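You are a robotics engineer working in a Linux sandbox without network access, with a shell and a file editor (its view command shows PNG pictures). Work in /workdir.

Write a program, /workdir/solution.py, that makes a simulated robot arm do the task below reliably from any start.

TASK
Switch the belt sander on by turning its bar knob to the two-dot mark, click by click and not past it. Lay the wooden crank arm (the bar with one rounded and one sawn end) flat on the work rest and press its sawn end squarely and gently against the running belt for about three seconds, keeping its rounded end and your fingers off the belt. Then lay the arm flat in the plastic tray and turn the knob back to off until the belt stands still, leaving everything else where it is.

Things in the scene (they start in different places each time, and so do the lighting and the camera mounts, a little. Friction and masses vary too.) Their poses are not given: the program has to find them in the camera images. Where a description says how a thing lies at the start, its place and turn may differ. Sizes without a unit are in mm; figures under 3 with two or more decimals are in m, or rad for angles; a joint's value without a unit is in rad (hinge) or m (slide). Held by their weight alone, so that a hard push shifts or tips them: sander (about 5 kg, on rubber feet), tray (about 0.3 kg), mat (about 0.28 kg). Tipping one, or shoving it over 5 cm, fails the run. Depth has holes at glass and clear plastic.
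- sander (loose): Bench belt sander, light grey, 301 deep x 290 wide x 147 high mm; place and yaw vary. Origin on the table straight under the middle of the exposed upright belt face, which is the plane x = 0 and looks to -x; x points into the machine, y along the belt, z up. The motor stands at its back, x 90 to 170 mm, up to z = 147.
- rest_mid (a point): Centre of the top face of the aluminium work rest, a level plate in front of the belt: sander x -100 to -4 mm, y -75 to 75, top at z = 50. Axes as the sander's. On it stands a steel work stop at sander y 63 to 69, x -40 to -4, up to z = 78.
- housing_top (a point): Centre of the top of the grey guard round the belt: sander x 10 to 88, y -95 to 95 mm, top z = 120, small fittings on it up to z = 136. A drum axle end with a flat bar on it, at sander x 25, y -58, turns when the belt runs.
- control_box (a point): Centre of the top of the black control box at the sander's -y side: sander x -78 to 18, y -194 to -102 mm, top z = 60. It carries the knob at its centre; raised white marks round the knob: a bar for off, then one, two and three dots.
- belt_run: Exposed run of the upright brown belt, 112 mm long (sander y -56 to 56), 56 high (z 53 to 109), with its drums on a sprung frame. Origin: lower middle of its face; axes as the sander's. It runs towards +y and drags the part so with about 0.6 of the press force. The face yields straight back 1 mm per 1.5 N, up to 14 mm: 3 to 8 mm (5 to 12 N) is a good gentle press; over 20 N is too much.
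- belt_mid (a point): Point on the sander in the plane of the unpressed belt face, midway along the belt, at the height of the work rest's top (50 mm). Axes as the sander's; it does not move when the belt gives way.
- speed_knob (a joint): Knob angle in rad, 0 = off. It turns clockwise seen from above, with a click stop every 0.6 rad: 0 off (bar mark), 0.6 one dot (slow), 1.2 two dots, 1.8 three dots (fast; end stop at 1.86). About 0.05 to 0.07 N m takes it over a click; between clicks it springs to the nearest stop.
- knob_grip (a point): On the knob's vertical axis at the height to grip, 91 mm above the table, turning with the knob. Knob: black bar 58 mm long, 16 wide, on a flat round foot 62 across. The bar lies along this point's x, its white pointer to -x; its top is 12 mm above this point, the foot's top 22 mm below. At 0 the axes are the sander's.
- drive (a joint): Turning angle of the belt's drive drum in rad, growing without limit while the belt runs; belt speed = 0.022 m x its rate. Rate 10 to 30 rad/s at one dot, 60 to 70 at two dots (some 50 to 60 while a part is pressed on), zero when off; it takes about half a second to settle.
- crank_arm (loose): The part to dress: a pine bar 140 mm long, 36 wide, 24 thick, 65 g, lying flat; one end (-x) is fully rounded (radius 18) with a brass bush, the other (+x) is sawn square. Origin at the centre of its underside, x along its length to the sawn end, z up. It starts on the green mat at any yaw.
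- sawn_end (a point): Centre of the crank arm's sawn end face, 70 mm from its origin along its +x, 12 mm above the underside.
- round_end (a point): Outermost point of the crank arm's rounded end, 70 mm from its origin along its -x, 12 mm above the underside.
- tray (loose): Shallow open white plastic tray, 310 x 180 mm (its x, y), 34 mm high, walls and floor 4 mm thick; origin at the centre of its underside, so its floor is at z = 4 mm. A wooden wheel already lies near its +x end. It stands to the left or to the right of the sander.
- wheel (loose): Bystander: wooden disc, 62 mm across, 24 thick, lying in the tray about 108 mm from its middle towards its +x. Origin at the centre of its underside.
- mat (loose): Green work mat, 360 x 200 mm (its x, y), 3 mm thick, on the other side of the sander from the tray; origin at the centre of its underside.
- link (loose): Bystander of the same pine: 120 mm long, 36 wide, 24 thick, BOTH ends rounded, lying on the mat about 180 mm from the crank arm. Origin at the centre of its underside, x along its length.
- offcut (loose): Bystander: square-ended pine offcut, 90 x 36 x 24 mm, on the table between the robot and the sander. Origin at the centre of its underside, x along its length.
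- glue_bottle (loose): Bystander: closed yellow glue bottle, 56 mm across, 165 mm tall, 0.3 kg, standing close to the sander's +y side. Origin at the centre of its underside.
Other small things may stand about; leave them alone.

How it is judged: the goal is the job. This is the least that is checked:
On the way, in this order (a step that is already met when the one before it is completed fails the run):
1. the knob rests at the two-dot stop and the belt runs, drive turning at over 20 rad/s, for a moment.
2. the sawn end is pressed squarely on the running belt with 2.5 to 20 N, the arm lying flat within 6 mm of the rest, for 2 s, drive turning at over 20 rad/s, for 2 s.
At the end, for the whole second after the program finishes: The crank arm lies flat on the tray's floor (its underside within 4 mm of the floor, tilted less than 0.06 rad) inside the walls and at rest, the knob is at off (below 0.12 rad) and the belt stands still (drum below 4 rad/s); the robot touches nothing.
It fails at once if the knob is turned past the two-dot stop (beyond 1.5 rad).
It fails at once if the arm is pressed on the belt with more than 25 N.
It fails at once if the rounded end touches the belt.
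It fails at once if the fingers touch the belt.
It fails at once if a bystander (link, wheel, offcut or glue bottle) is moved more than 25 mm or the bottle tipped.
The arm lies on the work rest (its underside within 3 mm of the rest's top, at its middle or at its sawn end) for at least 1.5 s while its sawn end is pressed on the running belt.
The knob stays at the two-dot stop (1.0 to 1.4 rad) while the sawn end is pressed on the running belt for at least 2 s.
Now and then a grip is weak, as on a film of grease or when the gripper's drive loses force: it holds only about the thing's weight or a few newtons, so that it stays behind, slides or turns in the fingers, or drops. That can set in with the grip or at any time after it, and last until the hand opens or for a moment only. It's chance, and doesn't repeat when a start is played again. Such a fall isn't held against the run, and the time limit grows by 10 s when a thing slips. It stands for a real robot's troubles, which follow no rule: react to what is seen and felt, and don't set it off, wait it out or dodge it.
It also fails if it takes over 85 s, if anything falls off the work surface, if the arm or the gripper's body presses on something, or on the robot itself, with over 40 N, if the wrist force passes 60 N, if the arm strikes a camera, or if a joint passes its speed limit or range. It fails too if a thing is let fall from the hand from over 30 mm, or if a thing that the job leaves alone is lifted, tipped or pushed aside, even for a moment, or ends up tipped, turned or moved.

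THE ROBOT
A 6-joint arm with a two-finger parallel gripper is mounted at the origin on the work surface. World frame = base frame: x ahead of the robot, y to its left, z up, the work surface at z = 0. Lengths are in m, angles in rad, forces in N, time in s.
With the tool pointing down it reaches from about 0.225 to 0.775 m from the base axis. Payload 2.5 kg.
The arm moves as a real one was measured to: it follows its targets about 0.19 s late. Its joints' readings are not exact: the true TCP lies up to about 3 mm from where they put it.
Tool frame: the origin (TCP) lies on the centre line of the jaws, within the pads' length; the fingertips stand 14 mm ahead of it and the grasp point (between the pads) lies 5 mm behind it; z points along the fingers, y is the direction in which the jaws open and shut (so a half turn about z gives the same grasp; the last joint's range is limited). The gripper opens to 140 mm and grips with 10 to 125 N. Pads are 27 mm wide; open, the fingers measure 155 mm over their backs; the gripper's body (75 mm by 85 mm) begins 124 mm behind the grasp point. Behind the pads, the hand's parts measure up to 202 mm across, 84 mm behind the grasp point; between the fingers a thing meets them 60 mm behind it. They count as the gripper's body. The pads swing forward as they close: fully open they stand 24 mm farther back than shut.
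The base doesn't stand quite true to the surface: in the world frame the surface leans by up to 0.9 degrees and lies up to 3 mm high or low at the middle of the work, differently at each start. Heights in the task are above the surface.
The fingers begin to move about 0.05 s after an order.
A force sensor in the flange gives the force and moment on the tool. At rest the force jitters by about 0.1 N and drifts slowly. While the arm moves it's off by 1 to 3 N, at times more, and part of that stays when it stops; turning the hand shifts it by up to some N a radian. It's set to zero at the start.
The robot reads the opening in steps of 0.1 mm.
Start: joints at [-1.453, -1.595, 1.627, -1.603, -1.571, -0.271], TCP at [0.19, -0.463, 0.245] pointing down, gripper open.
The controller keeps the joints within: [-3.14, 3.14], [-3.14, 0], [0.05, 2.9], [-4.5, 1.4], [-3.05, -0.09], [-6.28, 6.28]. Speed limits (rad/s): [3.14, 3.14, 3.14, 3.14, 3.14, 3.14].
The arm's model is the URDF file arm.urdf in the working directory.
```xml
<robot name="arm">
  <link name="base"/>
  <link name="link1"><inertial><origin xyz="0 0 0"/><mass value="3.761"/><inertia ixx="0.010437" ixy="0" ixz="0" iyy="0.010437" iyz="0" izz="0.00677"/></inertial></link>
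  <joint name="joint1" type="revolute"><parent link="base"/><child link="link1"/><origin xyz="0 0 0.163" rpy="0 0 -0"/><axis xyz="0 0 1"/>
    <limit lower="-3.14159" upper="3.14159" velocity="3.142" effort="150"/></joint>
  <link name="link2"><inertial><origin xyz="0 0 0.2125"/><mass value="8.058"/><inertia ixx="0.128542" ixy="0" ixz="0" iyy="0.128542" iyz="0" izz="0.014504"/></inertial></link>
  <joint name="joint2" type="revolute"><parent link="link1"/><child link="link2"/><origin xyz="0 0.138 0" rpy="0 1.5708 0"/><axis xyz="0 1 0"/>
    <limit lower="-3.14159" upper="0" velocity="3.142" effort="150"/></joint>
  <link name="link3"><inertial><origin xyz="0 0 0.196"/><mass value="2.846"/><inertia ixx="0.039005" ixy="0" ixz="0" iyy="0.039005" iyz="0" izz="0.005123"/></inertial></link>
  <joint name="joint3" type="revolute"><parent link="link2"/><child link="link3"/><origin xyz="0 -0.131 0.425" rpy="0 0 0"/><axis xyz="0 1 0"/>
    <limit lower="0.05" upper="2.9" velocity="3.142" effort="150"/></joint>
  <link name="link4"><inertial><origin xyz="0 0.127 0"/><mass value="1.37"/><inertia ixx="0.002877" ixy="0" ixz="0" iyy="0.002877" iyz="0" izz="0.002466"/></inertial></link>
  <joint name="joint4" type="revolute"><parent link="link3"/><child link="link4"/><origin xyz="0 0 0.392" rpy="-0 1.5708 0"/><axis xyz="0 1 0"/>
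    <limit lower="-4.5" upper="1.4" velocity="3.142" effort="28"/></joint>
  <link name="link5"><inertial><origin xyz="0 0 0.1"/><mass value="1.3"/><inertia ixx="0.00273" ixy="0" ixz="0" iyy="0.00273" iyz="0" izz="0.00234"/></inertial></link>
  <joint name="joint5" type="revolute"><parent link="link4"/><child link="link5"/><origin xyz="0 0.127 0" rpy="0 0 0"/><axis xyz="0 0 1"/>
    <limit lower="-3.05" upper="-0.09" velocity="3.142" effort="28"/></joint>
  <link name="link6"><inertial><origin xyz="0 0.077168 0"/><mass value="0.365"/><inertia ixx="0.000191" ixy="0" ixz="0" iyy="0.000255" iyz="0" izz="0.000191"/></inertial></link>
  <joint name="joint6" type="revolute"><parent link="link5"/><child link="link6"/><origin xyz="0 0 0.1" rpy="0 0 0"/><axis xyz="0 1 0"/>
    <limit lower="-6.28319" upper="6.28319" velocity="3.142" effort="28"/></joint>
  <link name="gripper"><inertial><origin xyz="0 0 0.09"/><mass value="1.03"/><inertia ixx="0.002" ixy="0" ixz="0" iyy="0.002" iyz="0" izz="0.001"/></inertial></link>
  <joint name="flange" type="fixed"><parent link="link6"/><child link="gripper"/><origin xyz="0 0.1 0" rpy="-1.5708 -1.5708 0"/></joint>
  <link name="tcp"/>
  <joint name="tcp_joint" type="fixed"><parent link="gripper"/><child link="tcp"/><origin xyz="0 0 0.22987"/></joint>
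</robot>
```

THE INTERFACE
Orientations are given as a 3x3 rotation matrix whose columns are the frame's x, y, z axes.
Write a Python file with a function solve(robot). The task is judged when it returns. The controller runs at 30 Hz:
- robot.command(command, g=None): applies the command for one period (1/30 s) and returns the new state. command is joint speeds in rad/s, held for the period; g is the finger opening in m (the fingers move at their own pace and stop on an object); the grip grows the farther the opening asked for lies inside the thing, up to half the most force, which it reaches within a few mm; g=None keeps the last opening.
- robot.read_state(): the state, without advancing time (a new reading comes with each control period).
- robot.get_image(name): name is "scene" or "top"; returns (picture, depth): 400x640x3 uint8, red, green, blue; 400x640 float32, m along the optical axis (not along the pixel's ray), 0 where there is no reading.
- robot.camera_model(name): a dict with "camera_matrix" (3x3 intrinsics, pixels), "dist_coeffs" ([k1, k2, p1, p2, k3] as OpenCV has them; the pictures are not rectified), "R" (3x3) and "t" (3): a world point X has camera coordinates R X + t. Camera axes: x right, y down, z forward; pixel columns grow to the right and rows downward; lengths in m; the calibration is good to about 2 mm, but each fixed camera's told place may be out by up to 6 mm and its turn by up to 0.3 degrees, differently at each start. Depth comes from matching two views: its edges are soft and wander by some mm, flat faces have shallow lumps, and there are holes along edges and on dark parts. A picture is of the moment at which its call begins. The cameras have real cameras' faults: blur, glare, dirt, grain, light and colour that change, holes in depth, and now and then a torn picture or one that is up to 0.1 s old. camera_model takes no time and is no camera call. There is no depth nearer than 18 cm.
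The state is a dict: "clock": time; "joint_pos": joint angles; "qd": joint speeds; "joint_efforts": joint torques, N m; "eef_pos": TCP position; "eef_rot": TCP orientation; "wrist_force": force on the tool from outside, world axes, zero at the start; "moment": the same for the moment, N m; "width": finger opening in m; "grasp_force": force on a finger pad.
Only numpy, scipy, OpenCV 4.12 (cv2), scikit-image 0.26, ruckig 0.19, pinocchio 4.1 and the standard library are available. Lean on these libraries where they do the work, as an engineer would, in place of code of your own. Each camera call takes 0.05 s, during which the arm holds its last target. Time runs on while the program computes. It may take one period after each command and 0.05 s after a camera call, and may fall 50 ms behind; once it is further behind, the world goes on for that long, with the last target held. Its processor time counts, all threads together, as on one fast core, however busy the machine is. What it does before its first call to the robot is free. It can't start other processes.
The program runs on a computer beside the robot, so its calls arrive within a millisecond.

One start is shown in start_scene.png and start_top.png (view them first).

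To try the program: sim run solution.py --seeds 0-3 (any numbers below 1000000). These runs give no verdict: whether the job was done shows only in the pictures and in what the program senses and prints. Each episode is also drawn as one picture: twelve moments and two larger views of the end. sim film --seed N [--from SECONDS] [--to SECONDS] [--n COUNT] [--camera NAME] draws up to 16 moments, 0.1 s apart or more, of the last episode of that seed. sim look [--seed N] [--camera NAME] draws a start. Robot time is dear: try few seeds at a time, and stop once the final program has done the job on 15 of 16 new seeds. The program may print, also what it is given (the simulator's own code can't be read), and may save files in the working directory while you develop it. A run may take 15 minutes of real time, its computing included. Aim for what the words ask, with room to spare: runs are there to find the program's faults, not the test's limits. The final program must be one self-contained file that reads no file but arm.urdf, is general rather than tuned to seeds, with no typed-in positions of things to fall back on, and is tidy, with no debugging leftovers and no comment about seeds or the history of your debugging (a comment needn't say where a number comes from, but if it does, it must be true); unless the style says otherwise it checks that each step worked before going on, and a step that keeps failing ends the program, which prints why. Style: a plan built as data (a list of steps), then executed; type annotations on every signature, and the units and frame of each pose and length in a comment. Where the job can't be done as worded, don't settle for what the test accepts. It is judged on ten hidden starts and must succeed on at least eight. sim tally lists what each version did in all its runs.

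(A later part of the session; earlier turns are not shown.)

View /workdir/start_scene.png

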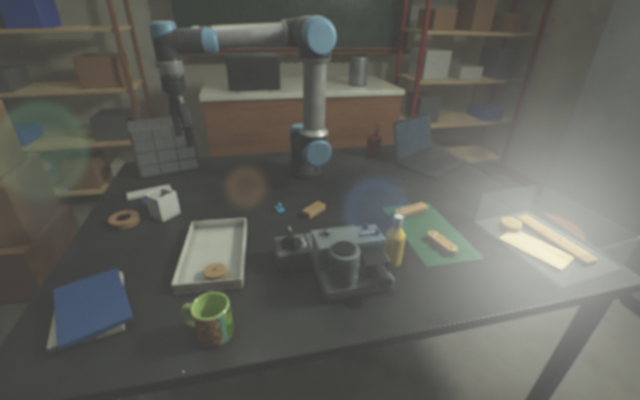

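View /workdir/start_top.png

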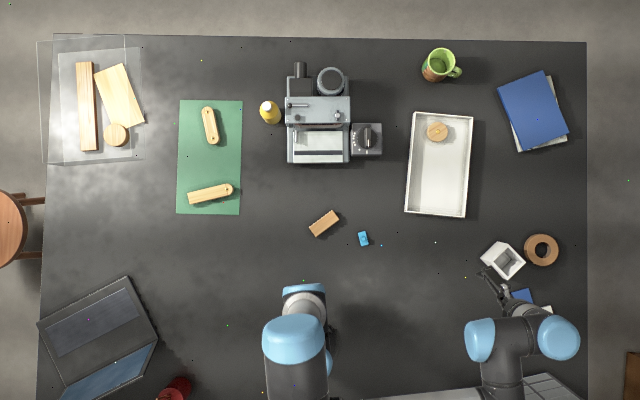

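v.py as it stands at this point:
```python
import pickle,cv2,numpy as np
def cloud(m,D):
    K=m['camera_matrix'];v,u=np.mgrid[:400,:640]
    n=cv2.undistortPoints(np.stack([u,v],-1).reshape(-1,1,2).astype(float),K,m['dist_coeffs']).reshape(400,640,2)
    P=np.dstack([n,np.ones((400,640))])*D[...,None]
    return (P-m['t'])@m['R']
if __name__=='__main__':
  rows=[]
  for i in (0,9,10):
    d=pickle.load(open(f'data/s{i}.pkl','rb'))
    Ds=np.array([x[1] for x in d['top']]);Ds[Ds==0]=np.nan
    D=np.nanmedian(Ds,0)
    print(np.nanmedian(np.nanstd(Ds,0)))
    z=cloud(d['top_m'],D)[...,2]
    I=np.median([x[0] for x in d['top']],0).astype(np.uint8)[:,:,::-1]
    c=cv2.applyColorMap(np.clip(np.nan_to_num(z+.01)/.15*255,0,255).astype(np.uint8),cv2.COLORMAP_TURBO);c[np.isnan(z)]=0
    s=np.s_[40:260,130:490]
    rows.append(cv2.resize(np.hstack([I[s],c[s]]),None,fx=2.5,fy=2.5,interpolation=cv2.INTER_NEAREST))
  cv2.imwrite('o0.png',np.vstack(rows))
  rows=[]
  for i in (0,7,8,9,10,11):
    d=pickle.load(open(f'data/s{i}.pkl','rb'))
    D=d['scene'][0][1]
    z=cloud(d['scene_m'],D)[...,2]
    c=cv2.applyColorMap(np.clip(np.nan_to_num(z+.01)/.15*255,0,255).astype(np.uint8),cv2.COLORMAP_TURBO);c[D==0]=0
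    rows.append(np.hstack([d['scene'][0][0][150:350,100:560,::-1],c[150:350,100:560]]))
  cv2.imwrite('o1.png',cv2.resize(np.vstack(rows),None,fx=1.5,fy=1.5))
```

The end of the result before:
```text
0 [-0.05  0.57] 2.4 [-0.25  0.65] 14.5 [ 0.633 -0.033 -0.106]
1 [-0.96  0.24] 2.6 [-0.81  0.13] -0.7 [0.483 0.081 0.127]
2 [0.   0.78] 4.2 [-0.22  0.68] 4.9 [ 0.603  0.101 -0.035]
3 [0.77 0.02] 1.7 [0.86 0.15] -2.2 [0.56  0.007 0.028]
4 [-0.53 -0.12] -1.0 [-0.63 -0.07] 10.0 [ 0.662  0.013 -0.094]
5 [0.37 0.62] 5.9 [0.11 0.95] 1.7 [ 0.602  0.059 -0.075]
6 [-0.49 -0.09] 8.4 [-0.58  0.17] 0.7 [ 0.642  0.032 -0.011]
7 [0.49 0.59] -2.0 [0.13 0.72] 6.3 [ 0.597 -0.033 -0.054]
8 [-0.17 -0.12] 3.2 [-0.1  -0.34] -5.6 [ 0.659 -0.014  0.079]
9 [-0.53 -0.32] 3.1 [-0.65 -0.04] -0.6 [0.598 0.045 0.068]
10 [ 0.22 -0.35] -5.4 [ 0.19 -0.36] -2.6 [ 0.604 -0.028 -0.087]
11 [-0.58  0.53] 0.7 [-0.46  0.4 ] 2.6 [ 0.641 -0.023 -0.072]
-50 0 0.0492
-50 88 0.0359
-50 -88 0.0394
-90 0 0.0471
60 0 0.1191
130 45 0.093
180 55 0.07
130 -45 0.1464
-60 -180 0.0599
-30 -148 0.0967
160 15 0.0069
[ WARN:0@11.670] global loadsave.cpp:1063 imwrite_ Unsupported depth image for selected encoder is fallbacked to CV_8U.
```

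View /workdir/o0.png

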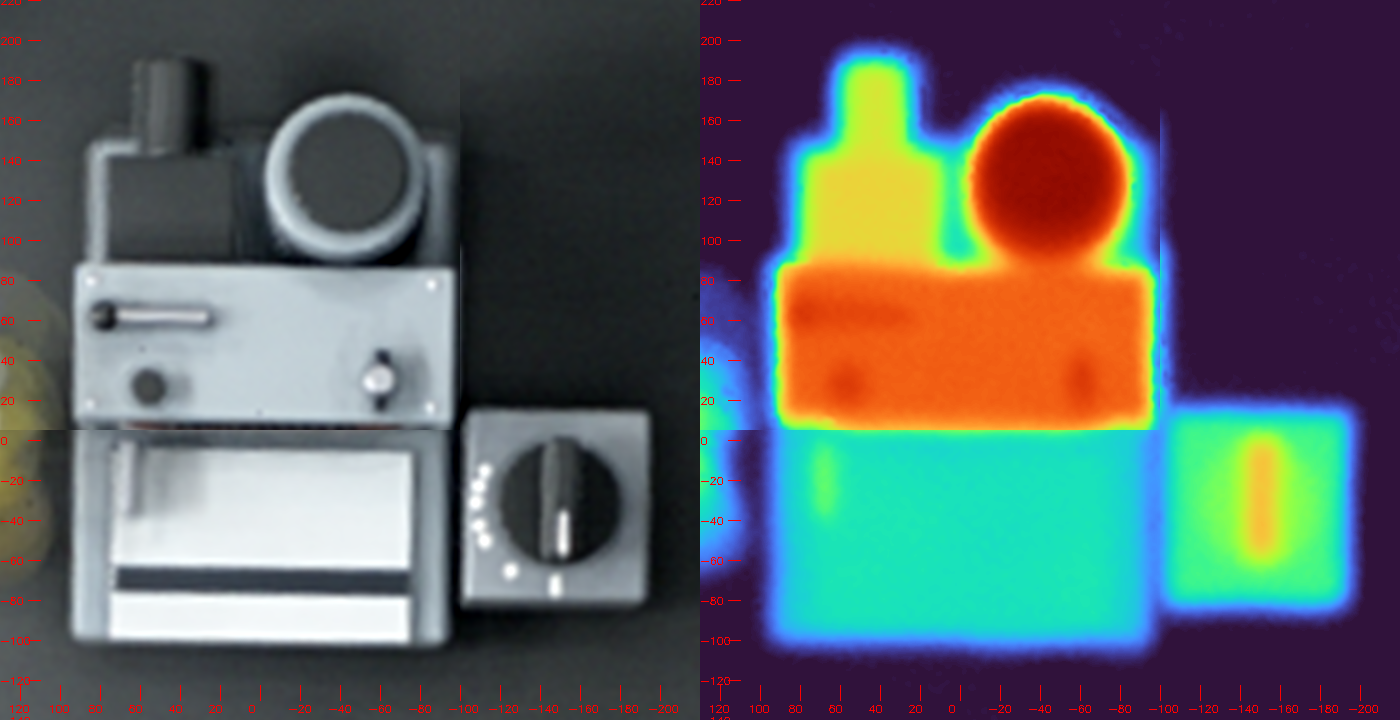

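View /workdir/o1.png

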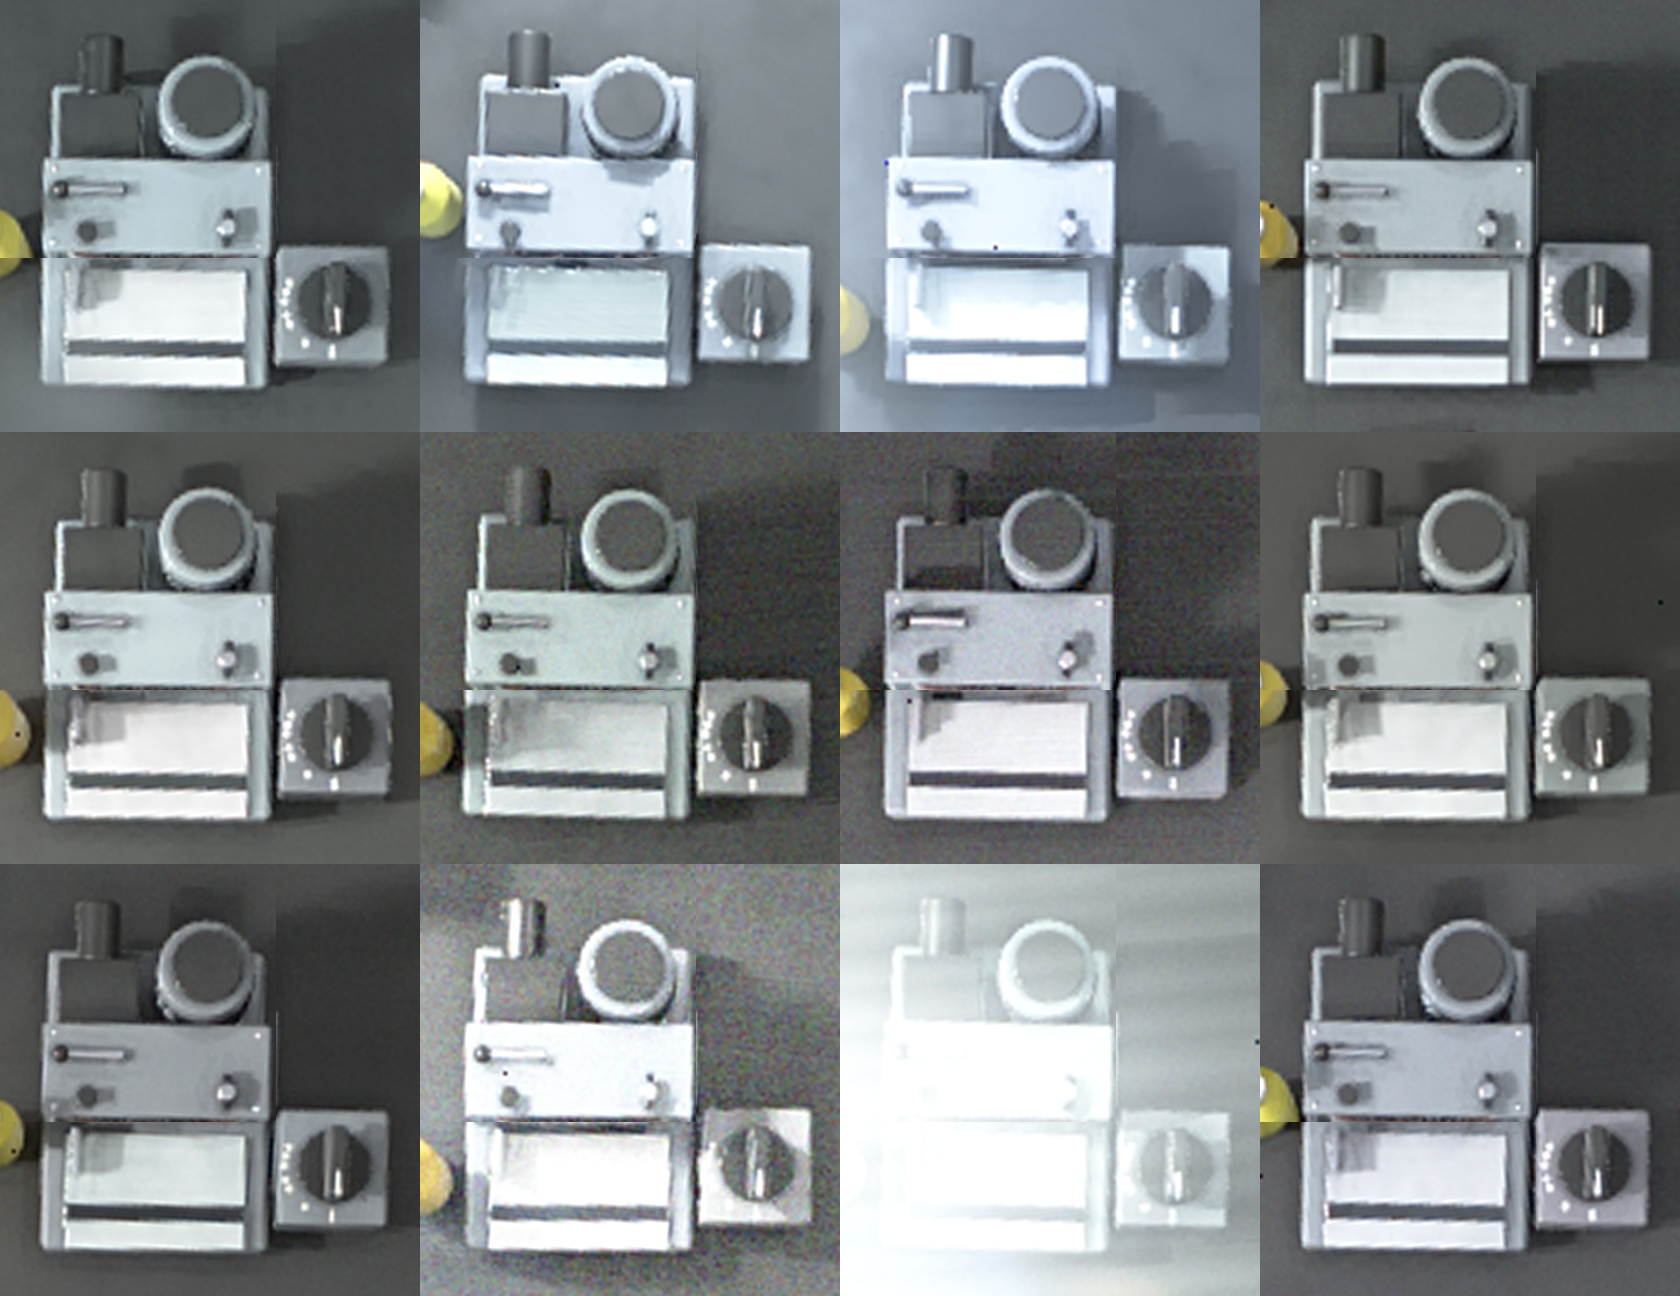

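```bash
cd /workdir; mkdir -p src; cat > src/a_head.py <<'E'
"""Dress the sawn end of a crank arm on a belt sander, then put the arm in the tray.

Units are m, rad, N and s throughout.  Frames:
  world   the robot's base frame.
  table   z = 0 on the work surface, z along its normal, x and y as the top camera sees them.
          All planning is done here; touching the knob ties it to the world frame.
  sander, tray, bar   the things' own frames as the task gives them.
A "place" is (x, y, yaw) in the table frame.  A "pose" is (x, y, z, yaw) of the TCP in the table
frame with the fingers pointing down; yaw is that of the tool's x axis, across which the jaws shut.
"""
from __future__ import annotations

import warnings
from dataclasses import dataclass, field
from typing import Any, Callable

import cv2
import numpy as np
import pinocchio as pin
import ruckig
from scipy import ndimage, optimize, special
from scipy.spatial.transform import Rotation

Array = np.ndarray
Shape = Callable[[Array, Array], Array]  # height (m) at x, y (m) of a thing's own frame

E
cat > src/b_const.py <<'E'
# The sander as boxes: x from, x to, y from, y to, top (m, sander frame).
SANDER_BOXES = (
    (-0.100, 0.155, -0.094, 0.094, 0.040),   # base
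    (-0.100, -0.004, -0.075, 0.075, 0.050),  # work rest
    (0.000, 0.010, -0.062, 0.062, 0.109),    # belt
    (0.010, 0.088, -0.095, 0.095, 0.120),    # guard
    (0.088, 0.146, 0.012, 0.080, 0.093),     # dust box
    (0.146, 0.192, 0.026, 0.062, 0.088),     # dust port
    (-0.078, 0.018, -0.194, -0.102, 0.060),  # control box
)
MOTOR = (0.130, -0.042, 0.040, 0.147)  # centre x, y, radius, top (m, sander frame)
AXLE = (0.025, -0.058, 0.130)          # flat bar that turns with the belt (m, sander frame)
REST_TOP = 0.050                       # m above the table
KNOB = (-0.030, -0.148)                # the knob's axis (m, sander frame)
KNOB_TOP = 0.103                       # m above the table
KNOB_LENGTH, KNOB_WIDTH = 0.058, 0.016  # m
CLICK = 0.6                            # rad between the knob's stops, clockwise from above
BAR_WIDTH, BAR_THICKNESS = 0.036, 0.024  # m, of all the pine bars
MAT_TOP, TRAY_FLOOR = 0.003, 0.004     # m above the table
TRAY_HALF = (0.155, 0.090)             # half length and half width (m, tray frame)

CELL = 0.003                           # m, side of a height map's cell
MAP_CORNER = np.array([0.10, -0.66])   # x, y of its first cell (m, table frame)
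MAP_SIZE = (280, 440)                  # cells along x and y


class StepFailed(Exception):
    """A step's check did not pass; the message says why."""


# ---------------------------------------------------------------- geometry

def turn(yaw: float) -> Array:
    """Planar rotation matrix for yaw (rad)."""
    return np.array([[np.cos(yaw), -np.sin(yaw)], [np.sin(yaw), np.cos(yaw)]])


def to_table(place: Array, xy: Any) -> Array:
    """Points (m) of the frame of a thing at `place`, in the table frame."""
    return np.asarray(xy) @ turn(place[2]).T + place[:2]


def to_own(place: Array, xy: Array) -> Array:
    """Points (m) of the table frame, in the frame of a thing at `place`."""
    return (xy - place[:2]) @ turn(place[2])


def wrap(angle: float, period: float = 2 * np.pi) -> float:
    """The equivalent of `angle` (rad) that is nearest to zero."""
    return (angle + period / 2) % period - period / 2


@dataclass(frozen=True)
class Bar:
    """Outline of a pine bar seen from above; a rounded end has a dark bush at its centre."""
    length: float                # m
    rounded: tuple[int, ...]     # signs of x (bar frame) of the rounded ends

    def outside(self, x: Array, y: Array) -> Array:
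        """Signed distance (m) from the outline at x, y (m, bar frame)."""
        radius = np.isin(np.where(x > 0, 1, -1), self.rounded) * BAR_WIDTH / 2
        dx = np.abs(x) - self.length / 2 + radius
        dy = np.abs(y) - BAR_WIDTH / 2 + radius
        return (np.hypot(np.maximum(dx, 0), np.maximum(dy, 0))
                + np.minimum(np.maximum(dx, dy), 0) - radius)

    def bushes(self, x: Array, y: Array) -> Array:
        """Weight, 0 to 1, of the bushes at x, y (m, bar frame)."""
        centre = (self.length - BAR_WIDTH) / 2
        spots = [np.exp(-((x - end * centre) ** 2 + y ** 2) / 0.005 ** 2) for end in self.rounded]
        return sum(spots, np.zeros_like(x))

    def height(self, x: Array, y: Array) -> Array:
        """Height (m) at x, y (m, bar frame)."""
        return BAR_THICKNESS * (self.outside(x, y) < 0)


CRANK, LINK, OFFCUT = Bar(0.140, (-1,)), Bar(0.120, (-1, 1)), Bar(0.090, ())


def sander_height(x: Array, y: Array) -> Array:
    """Height (m) at x, y (m, sander frame), with the knob's bar spread over its foot."""
    height = MOTOR[3] * (np.hypot(x - MOTOR[0], y - MOTOR[1]) < MOTOR[2])
    height = np.maximum(height, 0.078 * (np.hypot(x - KNOB[0], y - KNOB[1]) < 0.031))
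    for x0, x1, y0, y1, top in SANDER_BOXES:
        height = np.maximum(height, top * ((x > x0) & (x < x1) & (y > y0) & (y < y1)))
    return height


def tray_height(x: Array, y: Array) -> Array:
    """Height (m) at x, y (m, tray frame) of the empty tray."""
    inset = np.minimum(TRAY_HALF[0] - np.abs(x), TRAY_HALF[1] - np.abs(y))
    return np.select([inset > 0.004, inset > 0], [TRAY_FLOOR, 0.034], 0.0)


E
cat > src/c_vision.py <<'E'
# ---------------------------------------------------------------- seeing

@dataclass
class View:
    """A few pictures of one camera, merged; all in the table frame."""
    eye: Array      # the camera's centre (m)
    rays: Array     # direction of each pixel's ray
    points: Array   # the point each pixel sees (m), NaN where there is no depth
    frames: Array   # the colour pictures
    colour: Array   # their median

    def on_level(self, z: float, pixels: Any = ...) -> Array:
        """x, y (m) at which the pixels' rays cross the height z (m)."""
        rays = self.rays[pixels]
        return self.eye[:2] + rays[..., :2] * (z - self.eye[2]) / rays[..., 2:]

    def height_map(self) -> Array:
        """Height (m) of each map cell, NaN where the camera sees nothing."""
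        points = self.points[np.isfinite(self.points[..., 2])]
        cells = np.rint((points[:, :2] - MAP_CORNER) / CELL).astype(int)
        inside = np.all((cells >= 0) & (cells < MAP_SIZE), axis=1)
        index = np.ravel_multi_index(cells[inside].T, MAP_SIZE)
        total, count = (
            ndimage.gaussian_filter(np.bincount(index, w, np.prod(MAP_SIZE)).reshape(MAP_SIZE), 0.6)
            for w in (points[inside, 2], np.ones(len(index))))
        return np.where(count > 0.01, total / np.maximum(count, 0.01), np.nan).astype(np.float32)


class Camera:
    """A fixed camera.  Its first look finds the work surface, which sets its table frame."""

    def __init__(self, robot: Any, name: str) -> None:
        self.robot, self.name = robot, name
        model = robot.camera_model(name)
        pixels = np.mgrid[:640, :400].T.reshape(-1, 1, 2).astype(np.float32)
        flat = cv2.undistortPoints(pixels, model["camera_matrix"], model["dist_coeffs"])
        rays = np.dstack([flat.reshape(400, 640, 2), np.ones((400, 640))])
        self.rays = (rays @ model["R"]).astype(np.float32)  # per m of depth, world frame
        self.eye = -model["t"] @ model["R"]                 # m, world frame
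        self.table: pin.SE3 | None = None                   # table frame in the world frame

    def look(self, count: int) -> View:
        """Merge `count` pictures; the median drops grain and torn pictures."""
        frames, depths = (np.array(stack) for stack in
                          zip(*(self.robot.get_image(self.name) for _ in range(count))))
        missing = np.sum(depths == 0, axis=0)
        middle = np.minimum((missing + count) // 2, count - 1)
        depth = np.take_along_axis(np.sort(depths, axis=0), middle[None], axis=0)[0]
        depth[missing > count // 2] = np.nan
        if self.table is None:
            self.table = fit_table(self.eye + self.rays * depth[..., None])
        eye = self.table.actInv(self.eye).astype(np.float32)
        rays = self.rays @ self.table.rotation.astype(np.float32)
        colour = np.sort(frames, axis=0)[count // 2].astype(np.float32)
        return View(eye, rays, eye + rays * depth[..., None], frames, colour)


def fit_table(points: Array) -> pin.SE3:
    """The table frame in the world frame, from points (m, world frame) in the work area."""
    x, y, z = points[::2, ::2].reshape(-1, 3).T
    near = (x > 0.2) & (x < 0.8) & (np.abs(y) < 0.55) & (np.abs(z) < 0.04)
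    if near.sum() < 500:
        raise StepFailed("the work surface is not in view")
    terms, z = np.column_stack([x[near], y[near], np.ones(near.sum())]), z[near]
    plane = np.array([0.0, 0.0, np.median(z)])
    for band in (0.02, 0.01, 0.006, 0.005, 0.005):  # m
        on = np.abs(terms @ plane - z) < band
        plane = np.linalg.lstsq(terms[on], z[on], rcond=None)[0]
    lean = Rotation.from_rotvec([plane[1], -plane[0], 0.0]).as_matrix()
    return pin.SE3(lean, np.array([0.0, 0.0, plane[2]]))


def map_cells() -> Array:
    """x, y (m, table frame) of every height map cell."""
    return MAP_CORNER + CELL * np.moveaxis(np.indices(MAP_SIZE), 0, -1)


def soft_shape(shape: Shape, reach: float) -> Shape:
    """`shape`, out to `reach` (m) from its origin, blurred as the depth pictures are."""
    axis = np.arange(-reach + 0.0005, reach, 0.001)
    image = ndimage.gaussian_filter(shape(*np.meshgrid(axis, axis, indexing="ij")), 4.0)
    return lambda x, y: ndimage.map_coordinates(
        image, [(x - axis[0]) / 0.001, (y - axis[0]) / 0.001], order=1)


def search(heights: Array, shape: Shape, reach: float, yaws: Array,
           count: int = 1) -> list[tuple[float, Array]]:
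    """The `count` best (correlation, place) of a shape of radius `reach` (m) in a height map."""
    half = int(reach / CELL / 2) + 1
    step = 2 * CELL  # m; the search runs at half the map's resolution
    coarse = cv2.pyrDown(np.nan_to_num(heights).astype(np.float32))
    coarse = cv2.copyMakeBorder(coarse, half, half, half, half, cv2.BORDER_CONSTANT)
    offsets = step * (np.moveaxis(np.indices((2 * half + 1,) * 2), 0, -1) - half)
    scores = []
    for yaw in yaws:
        template = shape(*np.moveaxis(offsets @ turn(yaw), -1, 0)).astype(np.float32)
        support = ndimage.binary_dilation(template > 0.002, iterations=3)
        template = (template - template[support].mean()) * support
        total, squares = (cv2.matchTemplate(image, support.astype(np.float32), cv2.TM_CCORR)
                          for image in (coarse, coarse ** 2))
        spread = np.maximum(squares - total ** 2 / support.sum(), 0) + support.sum() * 0.002 ** 2
        scores.append(cv2.matchTemplate(coarse, template, cv2.TM_CCORR)
                      / np.sqrt(spread) / np.linalg.norm(template))
    best, best_yaw = np.max(scores, axis=0), yaws[np.argmax(scores, axis=0)]
    found = []
    for _ in range(count):
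        i, j = np.unravel_index(np.argmax(best), best.shape)
        found.append((float(best[i, j]), np.r_[MAP_CORNER + step * np.array([i, j]), best_yaw[i, j]]))
        cv2.circle(best, (int(j), int(i)), int(0.05 / step), -1.0, cv2.FILLED)
    return found


def refine(view: View, shape: Shape, place: Array) -> Array:
    """The place near `place` at which a shape best fits the depth points."""
    points = view.points[np.linalg.norm(view.points[..., :2] - place[:2], axis=-1) < 0.25]
    points = points[shape(*to_own(place, points[:, :2]).T) > 0.0002].astype(float)

    def misfit(change: Array) -> Array:
        return shape(*to_own(place + change, points[:, :2]).T) - points[:, 2]

    return place + optimize.least_squares(misfit, np.zeros(3), loss="cauchy", f_scale=0.008,
                                          x_scale=[1, 1, 8], ftol=1e-5).x


def find_sander(view: View) -> Array:
    """The sander's place; its belt faces the robot's side of the table."""
    shape = soft_shape(sander_height, 0.23)
    score, place = search(view.height_map(), shape, 0.22, np.arange(-0.9, 0.91, 0.1))[0]
    if score < 0.8:
        raise StepFailed(f"no sander in view (match {score:.2f})")
    return refine(view, shape, refine(view, shape, place))


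def find_tray(view: View) -> Array:
    """The tray's place, with its +x towards the wheel."""
    shape, heights = soft_shape(tray_height, 0.2), view.height_map()
    score, place = search(np.minimum(heights, 0.02), shape, 0.2, np.arange(0, np.pi, 0.07))[0]
    if score < 0.4:
        raise StepFailed(f"no tray in view (match {score:.2f})")
    place = refine(view, shape, place)
    x, y = np.moveaxis(to_own(place, map_cells()), -1, 0)
    raised = (heights > 0.018) & (np.abs(np.abs(x) - 0.108) < 0.03) & (np.abs(y) < 0.07)
    if np.sum(np.sign(x[raised])) < 0:
        place[2] = wrap(place[2] + np.pi)
    return place


def fit_bar(view: View, bar: Bar, place: Array, floor: float) -> tuple[float, Array]:
    """Fit a bar lying at height `floor` (m) to colour and depth; returns (misfit, place).

    The colours of the bar and of its surroundings are regressed anew for each trial place, so no
    lighting is assumed; where glare wipes the colour out, the depth decides alone.  The misfit is
    the log of the residuals' variance, comparable between bars fitted from the same `place`.
    """
    x, y = np.moveaxis(to_own(place, view.on_level(floor + BAR_THICKNESS)), -1, 0)
    pixels = np.nonzero((np.abs(x) < 0.088) & (np.abs(y) < 0.036))
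    trend = np.column_stack([np.ones(len(pixels[0])), x[pixels], y[pixels]])
    levels = np.array([view.on_level(floor + share * BAR_THICKNESS, pixels) for share in (1, 0.5, 0)])
    colour, points = view.colour[pixels], view.points[pixels]
    seen = points[:, 2] < floor + 2 * BAR_THICKNESS
    if seen.sum() < 100:
        return np.inf, place

    def unexplained(values: Array, terms: Array) -> Array:
        gram = terms.T @ terms + 1e-6 * np.eye(terms.shape[1])
        return values - terms @ np.linalg.solve(gram, terms.T @ values)

    def residuals(change: Array) -> tuple[Array, Array]:
        u, v = np.moveaxis(to_own(place + change, levels), -1, 0)
        cover = special.expit(-bar.outside(u, v) / 0.001)
        paint = np.column_stack([trend, cover[0], cover.max(axis=0), bar.bushes(u[0], v[0])])
        relief = special.expit(-bar.outside(*to_own(place + change, points[seen, :2]).T) / 0.0025)
        return (unexplained(colour, paint),
                unexplained(points[seen, 2], np.column_stack([trend[seen], relief])))

    def spreads(change: Array) -> tuple[Array, float]:
        in_colour, in_height = residuals(change)
        return np.cov(in_colour.T) + 2.0 * np.eye(3), float(np.var(in_height))

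    def whitened(change: Array, colour_scale: Array, height_scale: float) -> Array:
        in_colour, in_height = residuals(change)
        return np.r_[(in_colour @ colour_scale).ravel(), in_height * height_scale]

    change = np.zeros(3)
    for _ in range(2):
        covariance, variance = spreads(change)
        scales = np.linalg.cholesky(np.linalg.inv(covariance)), 0.7 / np.sqrt(variance)
        change = optimize.least_squares(whitened, change, args=scales, x_scale=[1, 1, 20],
                                        ftol=1e-3, max_nfev=10).x
    covariance, variance = spreads(change)
    return float(np.linalg.slogdet(covariance)[1] + 0.5 * np.log(variance)), place + change


def name_bar(view: View, place: Array, floor: float) -> tuple[Array, list[Array]]:
    """Misfits and places for a bar near `place` being: the crank arm, the same turned end for end,
    the link, the offcut."""
    guesses = ((CRANK, 0.0), (CRANK, np.pi), (LINK, 0.0), (OFFCUT, 0.0))
    misfits, places = zip(*(fit_bar(view, bar, place + [0, 0, flip], floor) for bar, flip in guesses))
    return np.array(misfits), list(places)


def knob_angle(view: View, sander: Array) -> float:
    """The knob's angle (rad, clockwise from off) from the ridge its bar makes in the depth."""
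    xy = to_own(sander, view.points[..., :2]) - KNOB
    near = np.linalg.norm(xy, axis=-1) < 0.038
    xy, z = xy[near], view.points[near][:, 2]
    ridge = xy[z > 0.084]
    if len(ridge) < 40 or np.mean(z > KNOB_TOP + 0.02) > 0.02:
        raise StepFailed("the knob is hidden from the camera")
    along = np.linalg.eigh(np.cov(ridge.T))[1][:, 1]
    return 1.5 * CLICK + wrap(-np.arctan2(along[1], along[0]) - 1.5 * CLICK, np.pi)


E
cat > t1.py <<'E'
import pickle,time,sys,glob
exec(''.join(open(f).read() for f in sorted(glob.glob('src/[abc]_*.py'))))
class Fake:
    def __init__(s,i): s.d=pickle.load(open(f'data/s{i}.pkl','rb'));s.k=0
    def camera_model(s,n): return s.d[n+'_m']
    def get_image(s,n): s.k+=1;return s.d[n][s.k%len(s.d[n])]
if __name__=='__main__':
  cv2.setNumThreads(1)
  np.set_printoptions(precision=3,suppress=True,linewidth=200)
  for i in range(12):
    r=Fake(i);T=[time.process_time()]
    v=Camera(r,'top').look(7);sv=Camera(r,'scene').look(3);T+=[time.process_time()]
    s=find_sander(v);T+=[time.process_time()];tr=find_tray(v);T+=[time.process_time()]
    H=v.height_map()
    c=search(H,soft_shape(CRANK.height,.1),.095,np.arange(0,np.pi,.13),4);T+=[time.process_time()]
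    print(i,s,tr,round(knob_angle(v,s),2),find_sander(sv)-s if 0 else '', search(np.minimum(H,.02),soft_shape(tray_height,.2),.2,np.arange(0,np.pi,.07),1)[0][0],search(H,soft_shape(sander_height,.23),.22,np.arange(-.9,.91,.1))[0][0])
    for sc,p in c:
        m,pl=name_bar(v,p,.003);k=np.argmin(m)
        m2,pl2=name_bar(sv,p,.003)
        import copy;w=copy.copy(v);w.colour=v.colour*0
        m3,pl3=name_bar(w,p,.003)
        print('   %.2f'%sc,pl[k],m-m.min(),m2-m2.min(),m3-m3.min(),pl3[k]-pl[k])
    T+=[time.process_time()];print(np.diff(T))
E
OMP_NUM_THREADS=1 python3 t1.py
```

```text
0 [ 0.635 -0.031 -0.124] [ 0.525 -0.38   0.059] 0.04  0.5641821687589685 0.9576263442088198
   0.91 [0.477 0.369 0.028] [0.    1.221 3.037 4.122] [0.    0.282 1.608 2.551] [0.    0.035 0.463 0.793] [-0.001 -0.001  0.027]
   0.90 [0.628 0.314 2.83 ] [2.875 2.795 0.    3.303] [0.703 0.52  0.    0.938] [0.293 0.272 0.    0.649] [ 0.001  0.002 -0.056]
   0.76 [0.373 0.114 0.805] [4.584 4.68  3.723 0.   ] [1.588 1.52  0.222 0.   ] [0.754 0.763 0.394 0.   ] [ 0.001 -0.001  0.014]
   0.72 [ 0.443 -0.457  3.167] [0.037 0.    0.753 0.863] [0.    0.033 0.438 0.379] [0.025 0.    0.103 0.21 ] [-0.005 -0.013 -0.042]
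[4.034 0.499 3.642 0.627 5.026]
1 [0.484 0.08  0.114] [ 0.381 -0.319 -0.016] -0.04  0.45392983541700205 0.9568546966444065
   0.94 [0.504 0.376 4.482] [1.071 0.    2.341 3.633] [0.    0.045 1.157 1.665] [0.054 0.    0.643 1.029] [-0.001  0.001 -0.004]
   0.88 [0.293 0.388 0.143] [2.603 2.594 0.    3.418] [0.814 0.566 0.    1.138] [0.405 0.419 0.    0.447] [-0.     0.     0.028]
   0.75 [ 0.31  -0.052  1.599] [2.808 2.721 2.04  0.   ] [1.609 1.607 1.164 0.   ] [0.655 0.655 0.327 0.   ] [ 0.001  0.002 -0.003]
   0.66 [ 0.651 -0.637  3.559] [0.109 0.138 0.076 0.   ] [0.    0.051 0.052 0.171] [0.081 0.098 0.063 0.   ] [-0.001  0.004 -0.008]
[1.441 0.212 2.164 0.406 5.167]
2 [ 0.605  0.101 -0.049] [ 0.48   0.42  -0.095] -0.08  0.5595954251829818 0.9500525033159121
   0.92 [ 0.558 -0.327  0.084] [0.    1.396 3.137 4.14 ] [0.    0.206 1.058 1.864] [0.    0.034 0.441 0.814] [-0.001 -0.001  0.003]
   0.86 [ 0.397 -0.251  0.003] [3.875 3.854 0.    3.665] [0.032 0.    0.006 1.055] [0.64  0.64  0.    0.413] [ 0.    -0.001 -0.019]
   0.75 [ 0.381 -0.04   1.221] [3.036 2.992 2.351 0.   ] [1.993 1.941 1.457 0.   ] [0.808 0.81  0.497 0.   ] [-0.001  0.001 -0.068]
   0.68 [0.45  0.516 6.174] [0.013 0.    0.12  0.219] [0.121 0.    0.4   0.651] [0.006 0.    0.071 0.164] [ 0.006 -0.003 -0.019]
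[0.311 0.219 2.08  0.104 2.913]
3 [0.563 0.007 0.021] [ 0.481 -0.367 -0.065] -0.02  0.5169274491421755 0.9486452907690605
   0.90 [0.548 0.351 2.819] [0.    1.028 2.674 3.466] [0.    0.273 1.09  2.04 ] [0.    0.011 0.147 0.41 ] [ 0.    -0.     0.021]
   0.89 [0.377 0.35  2.875] [2.872 2.848 0.    2.825] [0.301 0.35  0.    1.475] [0.51  0.492 0.    0.585] [ 0.001 -0.002  0.013]
   0.74 [ 0.394 -0.004  1.732] [3.881 3.761 3.199 0.   ] [1.603 1.576 0.824 0.   ] [0.784 0.776 0.536 0.   ] [0.004 0.001 0.042]
   0.69 [ 0.521 -0.289  3.075] [0.    0.117 0.264 0.311] [0.058 0.    0.27  0.389] [0.    0.012 0.005 0.103] [-0.004  0.007 -0.102]
[0.256 0.212 1.199 0.097 3.352]
4 [ 0.663  0.011 -0.106] [ 0.55  -0.357 -0.086] 0.08  0.5509665611223492 0.9684650999096951
   0.92 [0.454 0.319 0.832] [0.    1.216 2.776 3.723] [0.031 0.    0.505 0.651] [0.    0.098 0.324 0.577] [0.    0.    0.053]
   0.90 [0.647 0.334 0.111] [2.196 2.279 0.    2.69 ] [1.533 1.646 0.    2.117] [0.333 0.335 0.    0.661] [0.001 0.001 0.06 ]
   0.77 [0.396 0.023 2.534] [4.096 4.091 3.168 0.   ] [1.31  1.214 0.715 0.   ] [0.799 0.833 0.502 0.   ] [-0.001  0.003 -0.022]
   0.66 [ 0.457 -0.425 -0.035] [0.    0.038 0.439 0.625] [0.    0.115 0.702 1.01 ] [0.025 0.    0.099 0.19 ] [-0.001 -0.009 -0.036]
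[0.2   0.299 0.729 0.088 3.172]
5 [ 0.604  0.059 -0.085] [ 0.505 -0.3   -0.086] -0.1  0.5634675211264425 0.9523280652741019
   0.93 [0.416 0.403 3.665] [0.911 0.    2.277 3.314] [0.021 0.    0.66  1.508] [0.103 0.    0.409 0.714] [-0.001 -0.001 -0.014]
   0.85 [0.608 0.398 3.029] [2.165 1.98  0.    2.234] [1.696 1.471 0.    1.917] [0.428 0.436 0.    0.405] [-0.002 -0.001  0.059]
   0.70 [0.13  0.58  1.241] [0.235 0.172 0.    0.002] [0.039 0.052 0.    0.121] [0.007 0.03  0.    0.015] [ 0.003 -0.005 -0.339]
   0.69 [ 0.407 -0.028  1.611] [3.701 3.735 2.938 0.   ] [1.939 1.974 1.178 0.   ] [0.739 0.738 0.52  0.   ] [ 0.    -0.001  0.086]
[0.242 0.216 0.585 0.086 3.808]
6 [ 0.643  0.032 -0.022] [ 0.554  0.374 -0.028] 0.1  0.5513177930283741 0.963131243146843
   0.91 [ 0.457 -0.331  1.322] [0.    1.326 2.7   3.657] [0.    0.114 1.222 2.198] [0.    0.079 0.348 0.648] [ 0.001 -0.003  0.073]
   0.86 [ 0.627 -0.332  0.11 ] [3.388 3.336 0.    3.461] [0.565 0.644 0.    1.329] [0.538 0.534 0.    0.508] [-0.003 -0.001 -0.009]
   0.75 [ 0.38  -0.059  2.351] [3.226 3.178 2.464 0.   ] [1.714 1.81  0.921 0.   ] [0.805 0.801 0.526 0.   ] [-0.002  0.001 -0.047]
   0.68 [0.644 0.445 3.133] [0.284 0.    0.577 0.491] [0.    0.129 0.304 0.225] [0.    0.02  0.114 0.207] [0.    0.01  0.019]
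[0.829 0.25  1.661 0.104 3.841]
7 [ 0.598 -0.033 -0.051] [ 0.498 -0.417  0.066] 0.09  0.5741361902282136 0.9501289189104531
   0.91 [0.427 0.317 2.307] [0.    0.929 2.466 3.55 ] [0.    0.189 0.985 1.933] [0.    0.047 0.448 0.702] [ 0.    -0.    -0.006]
   0.83 [0.58  0.298 2.966] [2.385 2.34  0.    2.521] [1.401 1.434 0.    1.667] [0.416 0.421 0.    0.286] [ 0.    -0.    -0.077]
   0.78 [0.353 0.027 0.341] [4.368 4.357 3.47  0.   ] [0.754 0.774 0.    0.004] [0.722 0.728 0.465 0.   ] [-0.001 -0.002 -0.015]
   0.66 [ 0.675 -0.632  3.489] [0.    0.263 0.384 0.356] [0.038 0.    0.213 0.397] [0.    0.006 0.049 0.132] [0.005 0.002 0.036]
[0.239 0.241 0.344 0.106 3.593]
8 [ 0.66  -0.013  0.067] [ 0.58   0.301 -0.043] -0.09  0.5520381478673891 0.9563780800130343
   0.89 [ 0.471 -0.34   3.179] [1.965 0.    3.886 4.861] [0.13  0.    0.634 1.109] [0.07  0.    0.381 0.588] [-0.001 -0.     0.002]
   0.86 [ 0.643 -0.399  0.204] [3.698 3.82  0.    3.831] [0.52  0.498 0.    1.281] [0.483 0.47  0.    0.479] [ 0.005 -0.002 -0.016]
   0.74 [ 0.358 -0.031  0.353] [4.181 4.144 3.319 0.   ] [1.605 1.59  0.829 0.   ] [0.816 0.809 0.561 0.   ] [-0.    -0.    -0.083]
   0.66 [ 0.672 -0.631  3.487] [0.    0.292 0.342 0.252] [0.    0.033 0.068 0.193] [0.    0.015 0.035 0.041] [ 0.005 -0.001  0.021]
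[0.265 0.296 1.893 0.138 4.318]
9 [0.599 0.044 0.057] [0.491 0.397 0.09 ] -0.03  0.5714289871982889 0.9559049004796443
   0.91 [ 0.407 -0.361  2.947] [0.    0.757 2.207 2.974] [0.    0.157 0.55  0.959] [0.    0.045 0.37  0.614] [ 0.001 -0.002  0.002]
   0.90 [ 0.561 -0.327  2.979] [1.667 1.63  0.    2.181] [0.816 0.355 0.    1.015] [0.22  0.203 0.    0.496] [ 0.001 -0.001 -0.041]
   0.79 [0.372 0.087 1.588] [2.524 2.609 2.066 0.   ] [2.225 2.206 1.464 0.   ] [0.851 0.854 0.544 0.   ] [ 0.001 -0.001  0.014]
   0.67 [ 0.677 -0.625  3.491] [0.    0.193 0.24  0.831] [0.137 0.    0.25  0.411] [0.    0.006 0.026 0.067] [ 0.003 -0.003 -0.016]
[0.229 0.29  0.394 0.129 3.679]
10 [ 0.606 -0.027 -0.105] [ 0.507  0.32  -0.062] 0.01  0.5599868473894227 0.9637300574963172
   0.91 [ 0.407 -0.402  4.67 ] [0.777 0.    1.928 2.878] [0.136 0.    1.399 2.141] [0.088 0.    0.507 0.82 ] [ 0.001  0.001 -0.024]
   0.85 [ 0.619 -0.387  0.276] [2.384 2.546 0.    2.579] [0.973 0.94  0.    2.048] [0.472 0.477 0.    0.361] [ 0.003 -0.    -0.013]
   0.78 [ 0.347 -0.091  0.795] [1.684 1.699 1.143 0.   ] [1.003 1.081 0.    0.235] [0.729 0.721 0.444 0.   ] [-0.    -0.001  0.035]
   0.68 [0.108 0.602 1.878] [0.    0.16  0.14  0.101] [0.322 0.258 0.    0.116] [0.01  0.    0.039 0.038] [0.022 0.015 0.023]
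[0.224 0.237 1.212 0.118 3.399]
11 [ 0.643 -0.022 -0.087] [ 0.519 -0.368  0.064] 0.05  0.573736239814322 0.9593888067188696
   0.93 [0.458 0.307 2.554] [0.    1.115 2.907 3.938] [0.    0.071 0.896 1.561] [0.    0.08  0.459 0.865] [-0.     0.002 -0.031]
   0.88 [0.619 0.301 2.972] [2.46  2.385 0.    2.646] [0.652 0.618 0.    0.83 ] [0.464 0.452 0.    0.456] [ 0.003 -0.001  0.005]
   0.71 [ 0.348 -0.072  2.706] [3.579 3.696 2.917 0.   ] [1.1   1.106 0.692 0.   ] [0.799 0.807 0.58  0.   ] [-0.002  0.001 -0.021]
   0.67 [ 0.598 -0.283  0.051] [0.    0.014 0.15  0.406] [0.    0.049 0.143 0.211] [0.    0.006 0.041 0.163] [0.007 0.001 0.006]
[0.176 0.199 1.291 0.109 3.095]
```

```bash
cd /workdir; cat > t2.py <<'E'
from t1 import *
import cProfile,pstats
cv2.setNumThreads(1)
E=[((.088,-.09),(.088,.09),.12,1),((.010,-.09),(.010,.09),.12,-1),((-.062,-.07),(-.062,.07),.05,-1),((-.075,-.07),(-.075,.07),.05,1),((-.1,-.07),(-.1,.07),.05,-1),((.018,-.19),(.018,-.11),.06,1),((.015,.095),(.085,.095),.12,0),((.015,-.095),(.085,-.095),.12,0),((-.07,-.194),(.01,-.194),.06,0)]
for i in range(12):
    r=Fake(i);c=Camera(r,'top');v=c.look(7);s=find_sander(v);m=r.camera_model('top')
    g=v.colour.mean(2);G=ndimage.gaussian_gradient_magnitude(g,.7)
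    P=np.vstack([np.c_[np.linspace(a,b,40),np.full(40,z)] for a,b,z,_ in E])
    def f(d):
        W=np.c_[to_table(s+d*[1e-3,1e-3,.0175],P[:,:2]),P[:,2]]@c.table.rotation.T+c.table.translation
        uv=(W@m['R'].T+m['t'])@m['camera_matrix'].T
        return -ndimage.map_coordinates(G,[uv[:,1]/uv[:,2],uv[:,0]/uv[:,2]],order=1).mean()
    print(i,optimize.minimize(f,np.zeros(3),method='Nelder-Mead',options=dict(initial_simplex=np.vstack([np.zeros(3),np.eye(3)]))).x.round(2))
cProfile.run('find_tray(v);name_bar(v,np.array([.458,.307,2.55]),.003)','p.out');pstats.Stats('p.out').sort_stats('tottime').print_stats(8)
E
OMP_NUM_THREADS=1 python3 t2.py
```

```text
0 [-3.84  0.51  0.22]
1 [-2.29 -0.67 -0.22]
2 [-1.52  0.09 -0.43]
3 [-3.44 -1.36  0.03]
4 [-3.38  0.79 -0.07]
5 [-2.69 -0.66 -0.83]
6 [-2.94 -0.   -0.44]
7 [-2.74  0.34 -0.68]
8 [-3.39  0.11 -0.09]
9 [-2.86 -1.5   0.38]
10 [-2.93 -1.55 -0.34]
11 [-3.11  0.47 -0.08]
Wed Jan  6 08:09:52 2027    p.out

         46968 function calls (46936 primitive calls) in 1.802 seconds

   Ordered by: internal time
   List reduced from 311 to 8 due to restriction <8>

   ncalls  tottime  percall  cumtime  percall filename:lineno(function)
      974    1.160    0.001    1.160    0.001 {method 'reduce' of 'numpy.ufunc' objects}
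        2    0.131    0.066    0.131    0.066 {method 'argmax' of 'numpy.ndarray' objects}
      135    0.113    0.001    0.113    0.001 {matchTemplate}
       70    0.055    0.001    0.055    0.001 {built-in method scipy.ndimage._nd_image.geometric_transform}
      264    0.026    0.000    0.030    0.000 <string>:69(to_own)
       16    0.026    0.002    0.026    0.002 <string>:133(on_level)
      234    0.023    0.000    0.041    0.000 <string>:85(outside)
```

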